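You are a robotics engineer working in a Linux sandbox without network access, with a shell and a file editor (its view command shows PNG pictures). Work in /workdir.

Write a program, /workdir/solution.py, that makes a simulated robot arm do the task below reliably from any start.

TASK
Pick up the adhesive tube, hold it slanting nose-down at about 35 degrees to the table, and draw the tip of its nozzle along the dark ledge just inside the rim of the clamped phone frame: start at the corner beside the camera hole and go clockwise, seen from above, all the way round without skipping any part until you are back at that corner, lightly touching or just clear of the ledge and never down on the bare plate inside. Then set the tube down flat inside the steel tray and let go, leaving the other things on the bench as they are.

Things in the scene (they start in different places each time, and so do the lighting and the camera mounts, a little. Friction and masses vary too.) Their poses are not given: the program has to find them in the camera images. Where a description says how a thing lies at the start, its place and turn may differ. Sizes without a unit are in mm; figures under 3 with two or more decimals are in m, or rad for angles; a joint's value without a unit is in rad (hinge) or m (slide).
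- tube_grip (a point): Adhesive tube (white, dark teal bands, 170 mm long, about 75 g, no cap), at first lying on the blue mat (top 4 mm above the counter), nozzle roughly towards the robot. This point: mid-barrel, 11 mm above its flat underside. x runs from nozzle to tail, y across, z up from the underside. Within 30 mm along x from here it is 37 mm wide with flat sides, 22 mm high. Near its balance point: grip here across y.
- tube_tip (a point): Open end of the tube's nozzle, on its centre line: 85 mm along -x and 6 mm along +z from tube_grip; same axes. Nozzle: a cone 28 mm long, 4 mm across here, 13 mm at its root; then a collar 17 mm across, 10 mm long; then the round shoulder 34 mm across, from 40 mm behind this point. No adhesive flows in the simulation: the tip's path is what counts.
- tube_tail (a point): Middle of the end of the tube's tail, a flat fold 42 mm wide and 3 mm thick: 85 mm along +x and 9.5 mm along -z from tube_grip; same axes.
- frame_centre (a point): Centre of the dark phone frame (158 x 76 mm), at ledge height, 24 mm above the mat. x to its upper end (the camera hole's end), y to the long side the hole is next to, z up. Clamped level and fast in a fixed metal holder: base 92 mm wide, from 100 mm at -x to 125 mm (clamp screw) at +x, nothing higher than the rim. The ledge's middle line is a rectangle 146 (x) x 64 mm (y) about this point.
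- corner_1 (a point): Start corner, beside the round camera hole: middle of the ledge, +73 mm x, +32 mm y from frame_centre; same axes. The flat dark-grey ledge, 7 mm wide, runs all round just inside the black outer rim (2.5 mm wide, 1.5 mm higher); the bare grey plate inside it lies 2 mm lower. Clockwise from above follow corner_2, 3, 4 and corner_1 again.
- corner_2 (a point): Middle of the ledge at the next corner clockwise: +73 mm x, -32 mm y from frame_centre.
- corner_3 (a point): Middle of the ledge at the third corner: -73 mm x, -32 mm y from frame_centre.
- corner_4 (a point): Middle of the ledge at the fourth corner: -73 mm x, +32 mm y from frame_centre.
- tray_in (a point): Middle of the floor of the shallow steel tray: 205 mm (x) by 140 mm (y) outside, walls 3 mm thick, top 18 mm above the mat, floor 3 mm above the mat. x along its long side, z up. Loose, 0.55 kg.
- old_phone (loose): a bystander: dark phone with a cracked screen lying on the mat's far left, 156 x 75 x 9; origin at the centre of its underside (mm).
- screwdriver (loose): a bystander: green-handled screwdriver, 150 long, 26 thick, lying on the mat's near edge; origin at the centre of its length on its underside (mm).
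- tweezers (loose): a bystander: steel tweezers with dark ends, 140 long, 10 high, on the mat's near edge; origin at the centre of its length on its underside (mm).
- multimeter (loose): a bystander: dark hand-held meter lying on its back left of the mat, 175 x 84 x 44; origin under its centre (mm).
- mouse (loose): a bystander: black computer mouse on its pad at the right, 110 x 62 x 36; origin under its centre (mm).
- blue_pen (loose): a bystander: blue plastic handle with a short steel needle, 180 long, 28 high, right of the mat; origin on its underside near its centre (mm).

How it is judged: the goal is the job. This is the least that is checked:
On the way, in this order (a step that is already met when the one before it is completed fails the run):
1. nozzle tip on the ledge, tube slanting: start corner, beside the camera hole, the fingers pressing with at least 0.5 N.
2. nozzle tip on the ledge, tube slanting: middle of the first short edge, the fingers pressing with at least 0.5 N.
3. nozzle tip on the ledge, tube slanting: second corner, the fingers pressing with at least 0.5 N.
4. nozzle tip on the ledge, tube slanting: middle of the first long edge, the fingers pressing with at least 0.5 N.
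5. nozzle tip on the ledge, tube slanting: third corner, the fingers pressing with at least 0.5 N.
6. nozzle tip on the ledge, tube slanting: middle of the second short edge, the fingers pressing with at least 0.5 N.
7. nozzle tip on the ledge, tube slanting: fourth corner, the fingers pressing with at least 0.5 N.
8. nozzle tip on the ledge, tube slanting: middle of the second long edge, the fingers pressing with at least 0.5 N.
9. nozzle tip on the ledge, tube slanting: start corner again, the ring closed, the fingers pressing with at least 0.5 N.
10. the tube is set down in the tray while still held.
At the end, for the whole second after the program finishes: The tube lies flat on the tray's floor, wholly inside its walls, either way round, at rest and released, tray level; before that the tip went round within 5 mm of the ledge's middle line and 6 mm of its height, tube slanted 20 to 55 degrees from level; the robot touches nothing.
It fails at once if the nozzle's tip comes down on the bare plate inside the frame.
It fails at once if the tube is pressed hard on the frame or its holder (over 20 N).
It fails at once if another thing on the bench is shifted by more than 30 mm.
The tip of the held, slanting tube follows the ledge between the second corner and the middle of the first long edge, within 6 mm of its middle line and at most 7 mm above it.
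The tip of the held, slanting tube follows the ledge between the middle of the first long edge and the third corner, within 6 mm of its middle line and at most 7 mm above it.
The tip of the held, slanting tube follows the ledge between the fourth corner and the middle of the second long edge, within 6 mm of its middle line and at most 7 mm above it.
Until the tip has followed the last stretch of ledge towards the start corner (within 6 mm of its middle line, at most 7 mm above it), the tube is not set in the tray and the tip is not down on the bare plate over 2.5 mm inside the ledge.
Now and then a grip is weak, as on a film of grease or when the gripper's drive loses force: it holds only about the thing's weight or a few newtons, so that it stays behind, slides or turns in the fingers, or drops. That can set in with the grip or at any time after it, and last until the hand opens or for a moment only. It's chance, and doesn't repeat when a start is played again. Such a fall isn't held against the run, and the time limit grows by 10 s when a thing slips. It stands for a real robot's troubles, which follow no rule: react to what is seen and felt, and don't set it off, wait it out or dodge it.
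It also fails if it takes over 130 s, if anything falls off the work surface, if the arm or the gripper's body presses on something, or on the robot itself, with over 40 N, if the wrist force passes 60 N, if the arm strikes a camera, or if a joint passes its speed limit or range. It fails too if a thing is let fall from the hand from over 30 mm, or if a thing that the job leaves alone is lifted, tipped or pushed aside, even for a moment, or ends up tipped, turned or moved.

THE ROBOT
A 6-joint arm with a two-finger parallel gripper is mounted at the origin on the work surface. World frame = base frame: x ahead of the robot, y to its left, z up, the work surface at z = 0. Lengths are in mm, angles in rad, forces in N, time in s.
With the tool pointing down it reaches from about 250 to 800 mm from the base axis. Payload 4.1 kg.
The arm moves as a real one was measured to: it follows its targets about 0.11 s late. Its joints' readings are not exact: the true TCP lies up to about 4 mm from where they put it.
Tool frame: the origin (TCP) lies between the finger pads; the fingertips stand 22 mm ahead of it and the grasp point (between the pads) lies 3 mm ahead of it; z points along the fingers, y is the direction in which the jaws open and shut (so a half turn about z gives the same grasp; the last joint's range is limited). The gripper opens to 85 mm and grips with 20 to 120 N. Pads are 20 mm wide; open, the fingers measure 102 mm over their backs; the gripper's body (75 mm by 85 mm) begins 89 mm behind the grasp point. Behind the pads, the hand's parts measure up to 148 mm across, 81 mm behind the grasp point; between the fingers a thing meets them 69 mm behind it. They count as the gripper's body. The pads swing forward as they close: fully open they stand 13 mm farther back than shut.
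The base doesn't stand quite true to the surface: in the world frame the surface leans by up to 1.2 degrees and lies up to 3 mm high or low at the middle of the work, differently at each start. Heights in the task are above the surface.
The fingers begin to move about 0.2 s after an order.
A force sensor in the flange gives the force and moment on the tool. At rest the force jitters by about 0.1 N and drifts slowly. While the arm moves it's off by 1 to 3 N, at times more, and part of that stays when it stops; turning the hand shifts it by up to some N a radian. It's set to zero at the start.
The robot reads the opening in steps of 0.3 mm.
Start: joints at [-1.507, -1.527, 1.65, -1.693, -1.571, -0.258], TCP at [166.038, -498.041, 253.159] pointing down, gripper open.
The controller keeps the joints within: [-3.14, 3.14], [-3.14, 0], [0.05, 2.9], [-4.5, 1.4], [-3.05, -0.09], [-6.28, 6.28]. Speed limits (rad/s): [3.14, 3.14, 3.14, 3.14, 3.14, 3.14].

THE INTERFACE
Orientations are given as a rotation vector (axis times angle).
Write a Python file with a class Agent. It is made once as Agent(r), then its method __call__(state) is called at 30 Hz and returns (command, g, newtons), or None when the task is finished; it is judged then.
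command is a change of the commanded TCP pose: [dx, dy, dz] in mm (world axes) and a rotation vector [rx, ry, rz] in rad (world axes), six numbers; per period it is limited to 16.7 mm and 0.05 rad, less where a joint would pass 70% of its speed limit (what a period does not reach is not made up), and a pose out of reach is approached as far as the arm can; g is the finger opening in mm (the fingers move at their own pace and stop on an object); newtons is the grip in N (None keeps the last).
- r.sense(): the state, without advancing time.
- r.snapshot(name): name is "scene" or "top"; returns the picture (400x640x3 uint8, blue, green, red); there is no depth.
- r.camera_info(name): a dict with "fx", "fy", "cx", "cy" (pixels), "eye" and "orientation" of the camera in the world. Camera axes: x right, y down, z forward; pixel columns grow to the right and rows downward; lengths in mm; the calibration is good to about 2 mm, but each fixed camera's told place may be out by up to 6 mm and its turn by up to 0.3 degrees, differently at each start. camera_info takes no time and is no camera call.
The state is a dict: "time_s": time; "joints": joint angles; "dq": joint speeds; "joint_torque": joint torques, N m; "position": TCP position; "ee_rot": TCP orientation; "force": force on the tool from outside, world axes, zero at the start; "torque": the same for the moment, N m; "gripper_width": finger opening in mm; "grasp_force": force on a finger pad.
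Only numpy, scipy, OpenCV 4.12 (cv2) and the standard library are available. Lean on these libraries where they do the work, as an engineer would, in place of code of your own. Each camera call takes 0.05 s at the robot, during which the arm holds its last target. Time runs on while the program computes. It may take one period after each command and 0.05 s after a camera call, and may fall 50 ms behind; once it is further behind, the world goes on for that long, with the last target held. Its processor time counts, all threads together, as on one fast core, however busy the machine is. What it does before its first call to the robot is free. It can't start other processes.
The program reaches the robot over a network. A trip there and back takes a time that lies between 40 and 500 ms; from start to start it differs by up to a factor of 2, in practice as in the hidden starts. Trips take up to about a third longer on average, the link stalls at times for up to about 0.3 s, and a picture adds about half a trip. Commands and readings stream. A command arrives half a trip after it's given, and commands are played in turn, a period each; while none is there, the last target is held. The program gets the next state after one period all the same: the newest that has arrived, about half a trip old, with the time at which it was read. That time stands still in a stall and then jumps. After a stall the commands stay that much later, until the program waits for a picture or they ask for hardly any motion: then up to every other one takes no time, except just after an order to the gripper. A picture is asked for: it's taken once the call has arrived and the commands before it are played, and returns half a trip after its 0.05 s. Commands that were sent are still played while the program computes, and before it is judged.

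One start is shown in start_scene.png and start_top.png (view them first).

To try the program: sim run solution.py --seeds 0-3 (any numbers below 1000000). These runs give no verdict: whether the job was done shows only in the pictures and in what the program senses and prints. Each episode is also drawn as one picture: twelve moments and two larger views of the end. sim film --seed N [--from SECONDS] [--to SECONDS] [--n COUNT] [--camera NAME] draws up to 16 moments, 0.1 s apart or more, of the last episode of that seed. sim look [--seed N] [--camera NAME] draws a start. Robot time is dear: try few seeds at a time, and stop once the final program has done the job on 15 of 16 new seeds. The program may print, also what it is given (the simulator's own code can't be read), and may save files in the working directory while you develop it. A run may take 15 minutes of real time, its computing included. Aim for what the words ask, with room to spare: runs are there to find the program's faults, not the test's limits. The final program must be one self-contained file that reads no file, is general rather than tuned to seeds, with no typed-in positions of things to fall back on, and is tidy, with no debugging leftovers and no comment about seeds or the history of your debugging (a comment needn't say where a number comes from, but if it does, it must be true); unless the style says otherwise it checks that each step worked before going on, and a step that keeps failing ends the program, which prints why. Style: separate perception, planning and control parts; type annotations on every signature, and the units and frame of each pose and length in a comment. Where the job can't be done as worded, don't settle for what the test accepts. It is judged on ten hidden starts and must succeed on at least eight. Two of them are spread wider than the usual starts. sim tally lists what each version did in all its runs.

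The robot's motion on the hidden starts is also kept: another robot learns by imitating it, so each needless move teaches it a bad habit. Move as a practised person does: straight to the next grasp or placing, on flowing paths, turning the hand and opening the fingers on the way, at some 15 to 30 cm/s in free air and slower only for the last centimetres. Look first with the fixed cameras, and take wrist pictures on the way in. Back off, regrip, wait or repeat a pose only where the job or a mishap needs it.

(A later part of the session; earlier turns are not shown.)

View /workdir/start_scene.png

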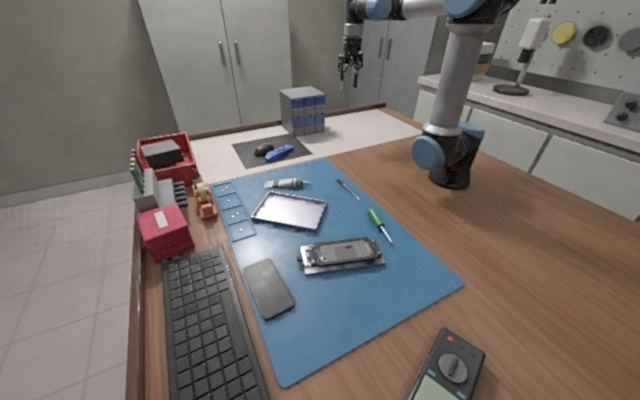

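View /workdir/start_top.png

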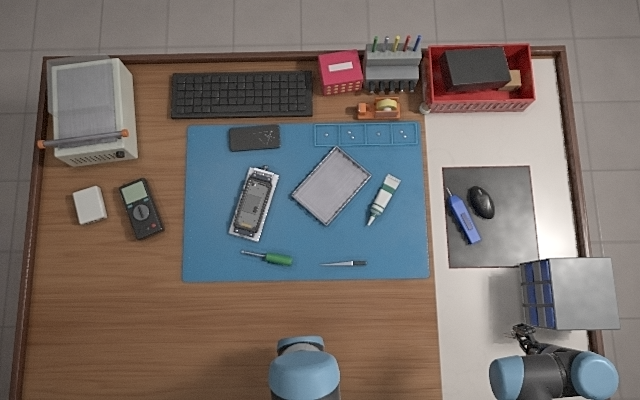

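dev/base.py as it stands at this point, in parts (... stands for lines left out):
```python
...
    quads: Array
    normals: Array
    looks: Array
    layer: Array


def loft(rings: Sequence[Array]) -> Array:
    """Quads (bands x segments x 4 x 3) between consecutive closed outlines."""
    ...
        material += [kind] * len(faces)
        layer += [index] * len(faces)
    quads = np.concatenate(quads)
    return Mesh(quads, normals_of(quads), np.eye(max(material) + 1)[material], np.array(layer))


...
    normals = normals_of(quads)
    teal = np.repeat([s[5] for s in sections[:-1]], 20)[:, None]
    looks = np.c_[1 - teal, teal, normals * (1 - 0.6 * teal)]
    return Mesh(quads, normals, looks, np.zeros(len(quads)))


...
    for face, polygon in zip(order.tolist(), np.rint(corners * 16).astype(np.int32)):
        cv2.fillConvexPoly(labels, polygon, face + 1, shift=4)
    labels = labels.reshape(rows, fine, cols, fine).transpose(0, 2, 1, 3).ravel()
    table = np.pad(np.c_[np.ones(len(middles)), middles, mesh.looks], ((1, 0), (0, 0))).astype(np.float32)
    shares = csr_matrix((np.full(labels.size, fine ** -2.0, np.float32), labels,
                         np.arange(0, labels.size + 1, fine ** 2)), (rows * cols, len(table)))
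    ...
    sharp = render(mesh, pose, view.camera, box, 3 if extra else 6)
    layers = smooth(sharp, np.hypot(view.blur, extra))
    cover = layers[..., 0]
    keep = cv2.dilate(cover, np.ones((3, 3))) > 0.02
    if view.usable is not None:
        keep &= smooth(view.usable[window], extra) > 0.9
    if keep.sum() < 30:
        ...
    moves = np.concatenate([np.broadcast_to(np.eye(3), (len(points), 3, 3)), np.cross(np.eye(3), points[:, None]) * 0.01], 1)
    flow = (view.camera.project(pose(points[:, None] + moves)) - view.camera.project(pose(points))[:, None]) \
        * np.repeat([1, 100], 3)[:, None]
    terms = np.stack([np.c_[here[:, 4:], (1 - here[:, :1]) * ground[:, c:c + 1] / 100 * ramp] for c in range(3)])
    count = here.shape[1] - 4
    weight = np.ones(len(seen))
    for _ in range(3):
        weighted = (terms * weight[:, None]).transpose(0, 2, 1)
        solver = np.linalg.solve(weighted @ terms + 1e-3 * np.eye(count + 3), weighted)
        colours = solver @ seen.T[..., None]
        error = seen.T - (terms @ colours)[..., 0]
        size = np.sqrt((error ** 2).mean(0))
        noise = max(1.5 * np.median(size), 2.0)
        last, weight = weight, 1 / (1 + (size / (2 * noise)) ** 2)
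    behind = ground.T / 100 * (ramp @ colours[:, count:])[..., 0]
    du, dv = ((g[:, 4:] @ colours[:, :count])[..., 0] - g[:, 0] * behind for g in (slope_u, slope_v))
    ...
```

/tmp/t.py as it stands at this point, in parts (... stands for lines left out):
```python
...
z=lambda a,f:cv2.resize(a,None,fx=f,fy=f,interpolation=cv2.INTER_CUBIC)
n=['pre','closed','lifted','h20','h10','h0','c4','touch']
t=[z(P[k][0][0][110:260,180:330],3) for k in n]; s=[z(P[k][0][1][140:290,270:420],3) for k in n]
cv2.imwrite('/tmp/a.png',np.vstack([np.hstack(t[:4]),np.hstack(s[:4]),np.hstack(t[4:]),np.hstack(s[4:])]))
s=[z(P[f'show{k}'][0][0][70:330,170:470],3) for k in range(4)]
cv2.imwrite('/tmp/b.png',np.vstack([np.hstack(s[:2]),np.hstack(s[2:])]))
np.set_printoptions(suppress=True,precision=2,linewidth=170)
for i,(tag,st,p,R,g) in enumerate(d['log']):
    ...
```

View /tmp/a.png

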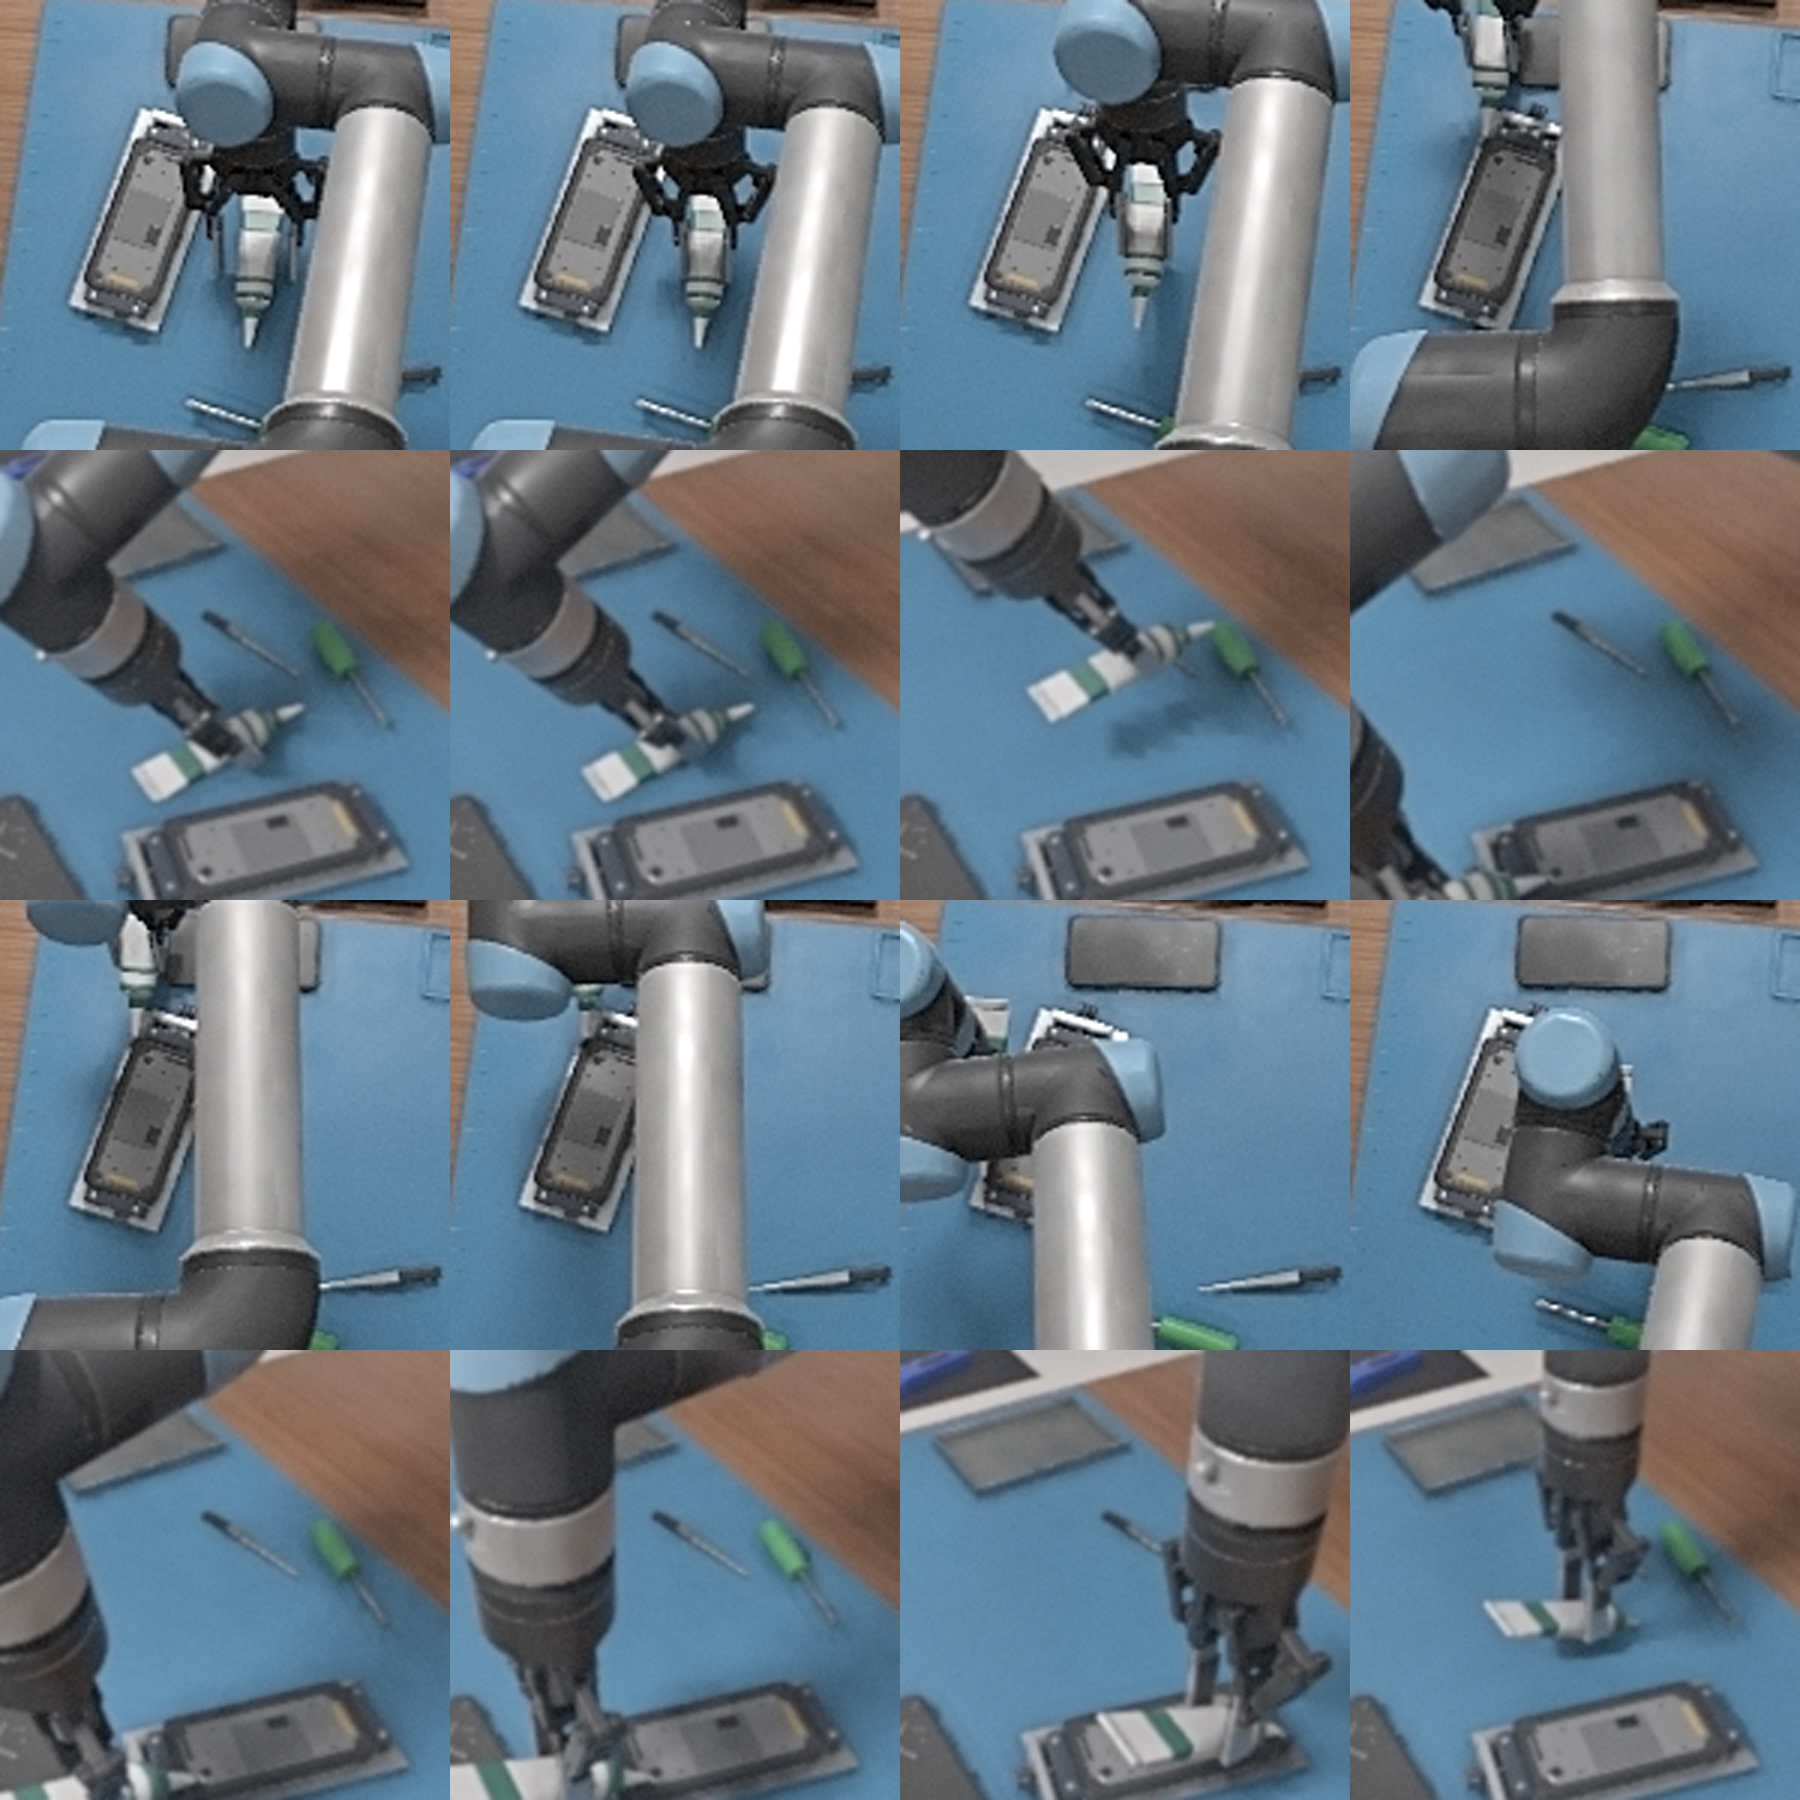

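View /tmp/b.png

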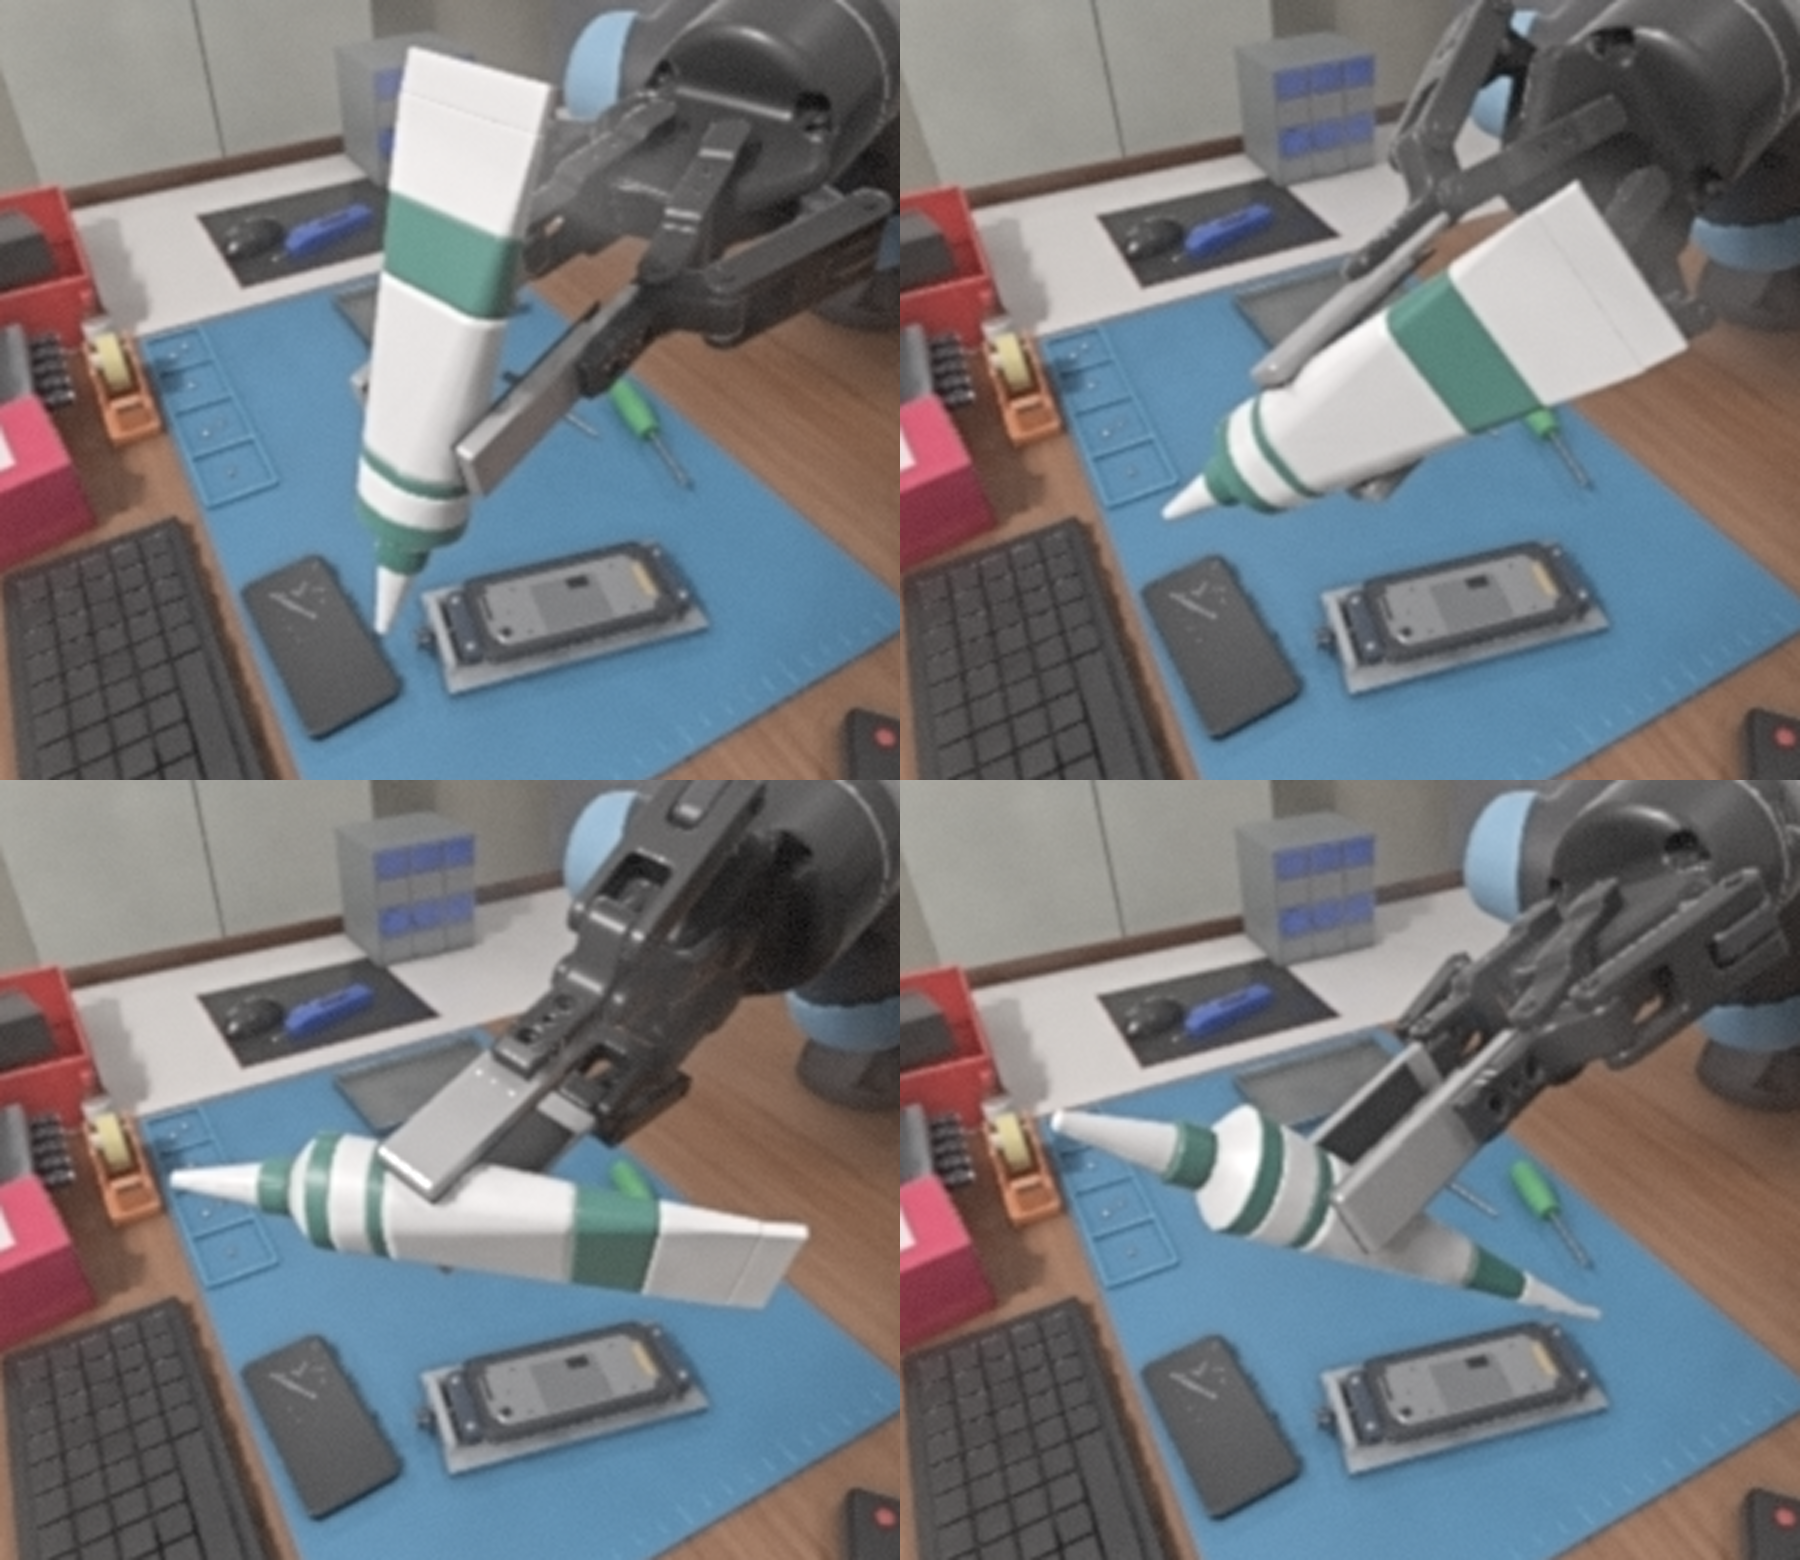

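```bash
cd /workdir/dev; python3 - <<'E'
s=open('base.py').read()
s=s.replace("    layer: Array\n","    layer: Array\n    shiny: Array\n")
s=s.replace("np.array(layer))","np.array(layer), np.array(material) < 2)").replace("looks, np.zeros(len(quads)))","looks, np.zeros(len(quads)), np.zeros(len(quads)))")
s=s.replace("middles, mesh.looks]","middles, 1 - mesh.shiny, mesh.looks]")
s=s.replace("    keep = cv2.dilate(cover, np.ones((3, 3))) > 0.02\n","    keep = layers[..., 4] > 0.85 if mesh.shiny.any() else cv2.dilate(cover, np.ones((3, 3))) > 0.02\n")
s=s.replace("here[:, 4:]","here[:, 5:]").replace("here.shape[1] - 4","here.shape[1] - 5").replace("g[:, 4:]","g[:, 5:]")
s=s.replace("noise = max(1.5 * np.median(size), 2.0)","noise = max(np.sqrt(weight @ size ** 2 / weight.sum()), 1.5)").replace("(size / (2 * noise))","(size / (3 * noise))")
s=s.replace("1e-3 * np.eye","1e-2 * np.eye")
s+='''

def arm_capsules(hand: Pose, opening: float) -> Array:
    """Rows (end, end, radius)."""
    wrist2 = hand([0, 0, -286.0])
    azimuth = np.arctan2(wrist2[1], wrist2[0]) - np.arcsin(133.3 / np.hypot(*wrist2[:2]))
    outward, left = turn(UP * azimuth).T[:2]
    link = unit(np.cross(hand.rot[:, 2], left))
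    wrist1 = wrist2 - 99.7 * link
    forearm_end = wrist1 - 133.3 * left
    shoulder = UP * 162.5
    span = np.linalg.norm(forearm_end - shoulder)
    rise = np.arcsin((forearm_end - shoulder)[2] / span) + np.arccos(min((425 ** 2 + span ** 2 - 392.2 ** 2) / (850 * span), 1))
    elbow = shoulder + 425 * (np.cos(rise) * outward + np.sin(rise) * UP)
    y = opening / 2 + 4
    finger = np.array([[0, y, 14, 0, y, -45, 12], [0, y + 8, -48, 0, 56, -82, 17], [0, y, -55, 0, 15, -95, 20], [0, 56, -82, 0, 25, -112, 17]])
    parts = np.r_[finger, finger * [1, -1, 1, 1, -1, 1, 1], [[0, 0, -115, 0, 0, -320, 44]]]
    links = [(wrist2, wrist1 - 40 * link, 46), (wrist1, forearm_end - 25 * left, 48), (forearm_end, elbow, 48),
             (elbow, elbow + 160 * left, 68), (elbow + 138 * left, shoulder + 138 * left, 62)]
    return np.r_[np.c_[hand(parts[:, :3]), hand(parts[:, 3:6]), parts[:, 6]], [np.r_[a, b, r] for a, b, r in links]]


def clear_of_arm(camera: Camera, capsules: Array, shape, margin=2.0) -> Array:
    mask = np.ones(shape[:2], np.float32)
    ball = unit(np.array([[x, y, z] for x in (-1, -.4, .4, 1) for y in (-1, -.4, .4, 1) for z in (-1, -.4, .4, 1)]))
    for capsule in capsules:
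        points = (capsule[:6].reshape(2, 1, 3) + ball * (capsule[6] + margin)).reshape(-1, 3)
        points = points[camera.depth(points) > 50]
        if len(points):
            cv2.fillConvexPoly(mask, cv2.convexHull(np.rint(camera.project(points)).astype(np.int32)), 0)
    return mask
'''
open('base.py','w').write(s)
E
cat > t2.py <<'E'
from base import *
import pickle
np.set_printoptions(suppress=True,precision=2,linewidth=170)
d=pickle.load(open('../data/exp1.pkl','rb')); P=d['pics']
views,mat,out=survey(d['infos'],P['start'][0])
b=np.radians(35); Rg=turn([0,b,0])@np.diag([1.,-1,-1]); G=Pose(Rg,np.array([0,0,-11+5+10*np.sin(b)])-Rg[:,2]*20+[-8,0,0])
hand=lambda k: Pose(turn(P[k][1]['ee_rot']),P[k][1]['position'])
def show(ims,f,name,cols):
    h=max(i.shape[0] for i in ims); w=max(i.shape[1] for i in ims)
    ims=[np.pad(i,((0,h-i.shape[0]),(0,w-i.shape[1]),(0,0))) for i in ims]
    while len(ims)%cols: ims.append(ims[0]*0)
    cv2.imwrite(name,cv2.resize(np.vstack([np.hstack(ims[i:i+cols]) for i in range(0,len(ims),cols)]),None,fx=f,fy=f,interpolation=cv2.INTER_NEAREST).clip(0,255).astype(np.uint8))
if __name__=='__main__':
  o=[]
  for k,j in (('h20',0),('h20',1),('c4',0),('c4',1),('show0',1),('show2',1)):
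    m=clear_of_arm(views[j].camera,arm_capsules(hand(k),34),(400,640)); im=P[k][0][j].copy()
    cv2.drawContours(im,cv2.findContours((m==0).astype(np.uint8),cv2.RETR_LIST,cv2.CHAIN_APPROX_NONE)[0],-1,(0,255,255)); o.append(im[:,100:540])
  show(o,1.4,'/tmp/a.png',3)
E
python3 t2.py
cat > optt.py <<'E'
from t2 import *
import sys
names='tipx rtip xroot rroot rcol xcol rneck xsh rsh xb1 xb2 xb3 h2 w2 p2 hm wm pm xb4 xb5 h4 w4 p4 xf hf wf xe'.split()
p0=np.array([-85,2,-57,6.5,8.5,-47,8.5,-40,17,-35,-22,-18,15,17.5,2.3,11.5,18.5,3,33,52,7.5,19.5,3.5,75,1.5,21,85.])
def sections(p):
    tipx,rtip,xroot,rroot,rcol,xcol,rneck,xsh,rsh,xb1,xb2,xb3,h2,w2,p2,hm,wm,pm,xb4,xb5,h4,w4,p4,xf,hf,wf,xe=p
    X=[xb1,xb2,5,xb4,xf]
    def S(x,t):
        h=np.interp(x,X,[rsh,h2,hm,h4,hf]); return (x,np.interp(x,X,[rsh,w2,wm,w4,wf]),h,h-11,np.interp(x,X,[2,p2,pm,p4,p4+1]),t)
    return [(tipx,.1,.1,6,2,0),(tipx,rtip,rtip,6,2,0),(xroot,rroot,rroot,6,2,1),(xroot,rcol,rcol,6,2,1),(xcol,rcol,rcol,6,2,0),(xcol+.01,rneck+.01,rneck+.01,6,2,0),(xsh,rsh,rsh,6,2,1),
      S(xb1,0),S(xb2,1),S(xb3,0),S(5,0),S(xb4,1),S(xb5,0),S(xf,0),S(xe,0),(xe,.1,.1,-9.5,2,0)]
V=[];T=[]
for k in range(4):
    k=f'show{k}'; cam=views[1].camera
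    v=View(cam,np.mean(P[k][0],0).astype(np.float32),.75,views[1].image,clear_of_arm(cam,arm_capsules(hand(k),34),(400,640),0))
    V.append(v); T.append(hand(k)@G.inverse())
m=tube_mesh(sections(p0)); SP=np.array([8,8,8,.03,.03,.03])
T=[fit(m,t,[v],SP,(5,5,5,3,3,3,1.5,1.5,0,0,0)).pose for t,v in zip(T,V)]
def cost(p):
    m=tube_mesh(sections(p)); c=0
    for t,v in zip(T,V):
        g=[]; compare(m,t,v,0,g); c+=np.log1p((g[0][1]**2).mean(0)/200).sum()-.06*g[0][1].shape[1]
    return c
p=p0.copy(); fixed={'tipx','xe','hf','rsh'}
for it,step in enumerate((1.,.7,.5,.3,.3)):
    c=cost(p)
    for i,n in enumerate(names):
        if n in fixed: continue
        for sg in (1,-1):
            mv=False
            while True:
                q=p.copy(); q[i]+=sg*step*(.4 if n[0] in 'pr' else 1); cq=cost(q)
                if cq<c: p,c,mv=q,cq,True
                else: break
            if mv: break
    m=tube_mesh(sections(p)); T=[fit(m,t,[v],SP,(0,0,0,0)).pose for t,v in zip(T,V)]
    print(round(c),{n:round(float(x),1) for n,x in zip(names,p)},flush=True)
for k,t in enumerate(T):
    e=(hand(f'show{k}')@G.inverse()).inverse()@t; print(e.pos,np.degrees(rotvec_of(e.rot)))
o=[]
for t,v in zip(T,V):
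    g=[]; compare(m,t,v,0,g); o.append(g[0][0])
show(o,2.4,'/tmp/b.png',1); print(np.array(sections(p)))
E
time OPENBLAS_NUM_THREADS=1 python3 optt.py
```

View /tmp/a.png

View /tmp/b.png

```text
6331 {'tipx': -85.0, 'rtip': 2.8, 'xroot': -57.0, 'rroot': 6.9, 'rcol': 8.1, 'xcol': -47.0, 'rneck': 8.9, 'xsh': -40.0, 'rsh': 17.0, 'xb1': -34.0, 'xb2': -22.0, 'xb3': -18.0, 'h2': 15.0, 'w2': 17.5, 'p2': 2.3, 'hm': 10.5, 'wm': 18.5, 'pm': 2.6, 'xb4': 32.0, 'xb5': 52.0, 'h4': 7.5, 'w4': 18.5, 'p4': 4.3, 'xf': 77.0, 'hf': 1.5, 'wf': 21.0, 'xe': 85.0}
5941 {'tipx': -85.0, 'rtip': 2.8, 'xroot': -57.0, 'rroot': 6.9, 'rcol': 7.8, 'xcol': -47.0, 'rneck': 8.9, 'xsh': -40.0, 'rsh': 17.0, 'xb1': -33.3, 'xb2': -22.7, 'xb3': -18.0, 'h2': 15.0, 'w2': 16.8, 'p2': 2.3, 'hm': 11.2, 'wm': 19.2, 'pm': 2.6, 'xb4': 32.0, 'xb5': 52.0, 'h4': 7.5, 'w4': 17.8, 'p4': 5.1, 'xf': 77.0, 'hf': 1.5, 'wf': 21.0, 'xe': 85.0}
5820 {'tipx': -85.0, 'rtip': 2.6, 'xroot': -57.0, 'rroot': 7.1, 'rcol': 7.8, 'xcol': -47.0, 'rneck': 8.9, 'xsh': -40.0, 'rsh': 17.0, 'xb1': -33.3, 'xb2': -22.2, 'xb3': -18.0, 'h2': 14.5, 'w2': 17.3, 'p2': 2.3, 'hm': 11.7, 'wm': 19.7, 'pm': 2.6, 'xb4': 32.0, 'xb5': 52.0, 'h4': 7.5, 'w4': 17.8, 'p4': 5.3, 'xf': 77.0, 'hf': 1.5, 'wf': 21.0, 'xe': 85.0}
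5715 {'tipx': -85.0, 'rtip': 2.6, 'xroot': -57.0, 'rroot': 7.1, 'rcol': 7.8, 'xcol': -47.0, 'rneck': 8.9, 'xsh': -39.7, 'rsh': 17.0, 'xb1': -33.3, 'xb2': -22.2, 'xb3': -17.7, 'h2': 14.8, 'w2': 17.3, 'p2': 2.3, 'hm': 11.7, 'wm': 20.0, 'pm': 2.6, 'xb4': 31.7, 'xb5': 52.0, 'h4': 7.5, 'w4': 17.5, 'p4': 5.7, 'xf': 77.3, 'hf': 1.5, 'wf': 21.0, 'xe': 85.0}
5672 {'tipx': -85.0, 'rtip': 2.5, 'xroot': -57.0, 'rroot': 7.1, 'rcol': 7.8, 'xcol': -47.0, 'rneck': 8.9, 'xsh': -39.7, 'rsh': 17.0, 'xb1': -33.3, 'xb2': -22.2, 'xb3': -17.7, 'h2': 14.8, 'w2': 17.3, 'p2': 2.3, 'hm': 11.7, 'wm': 20.0, 'pm': 2.6, 'xb4': 31.7, 'xb5': 52.0, 'h4': 7.5, 'w4': 17.5, 'p4': 5.7, 'xf': 77.3, 'hf': 1.5, 'wf': 21.0, 'xe': 85.0}
[5.88 4.22 1.41] [ 2.25  0.06 -0.22]
[ 9.27  1.05 -1.79] [-1.62  0.61 -0.54]
[ 7.67 -1.11  0.34] [-2.51  0.06 -1.17]
[ 6.27 -3.27  2.28] [ 5.05 -1.39 -0.69]
[[-85.     0.1    0.1    6.     2.     0.  ]
 [-85.     2.48   2.48   6.     2.     0.  ]
 [-57.     7.1    7.1    6.     2.     1.  ]
 [-57.     7.82   7.82   6.     2.     1.  ]
 [-47.     7.82   7.82   6.     2.     0.  ]
 [-46.99   8.91   8.91   6.     2.     0.  ]
 [-39.7   17.    17.     6.     2.     1.  ]
 [-33.3   17.    17.     6.     2.     0.  ]
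 [-22.2   17.3   14.8    3.8    2.3    1.  ]
 [-17.7   17.75  14.29   3.29   2.35   0.  ]
 [  5.    20.    11.7    0.7    2.6    0.  ]
 [ 31.7   17.5    7.5   -3.5    5.7    1.  ]
 [ 52.    19.06   4.83  -6.17   6.15   0.  ]
 [ 77.3   21.     1.5   -9.5    6.7    0.  ]
 [ 85.    21.     1.5   -9.5    6.7    0.  ]
 [ 85.     0.1    0.1   -9.5    2.     0.  ]]

real	0m18.562s
user	0m18.261s
sys	0m0.218s
```

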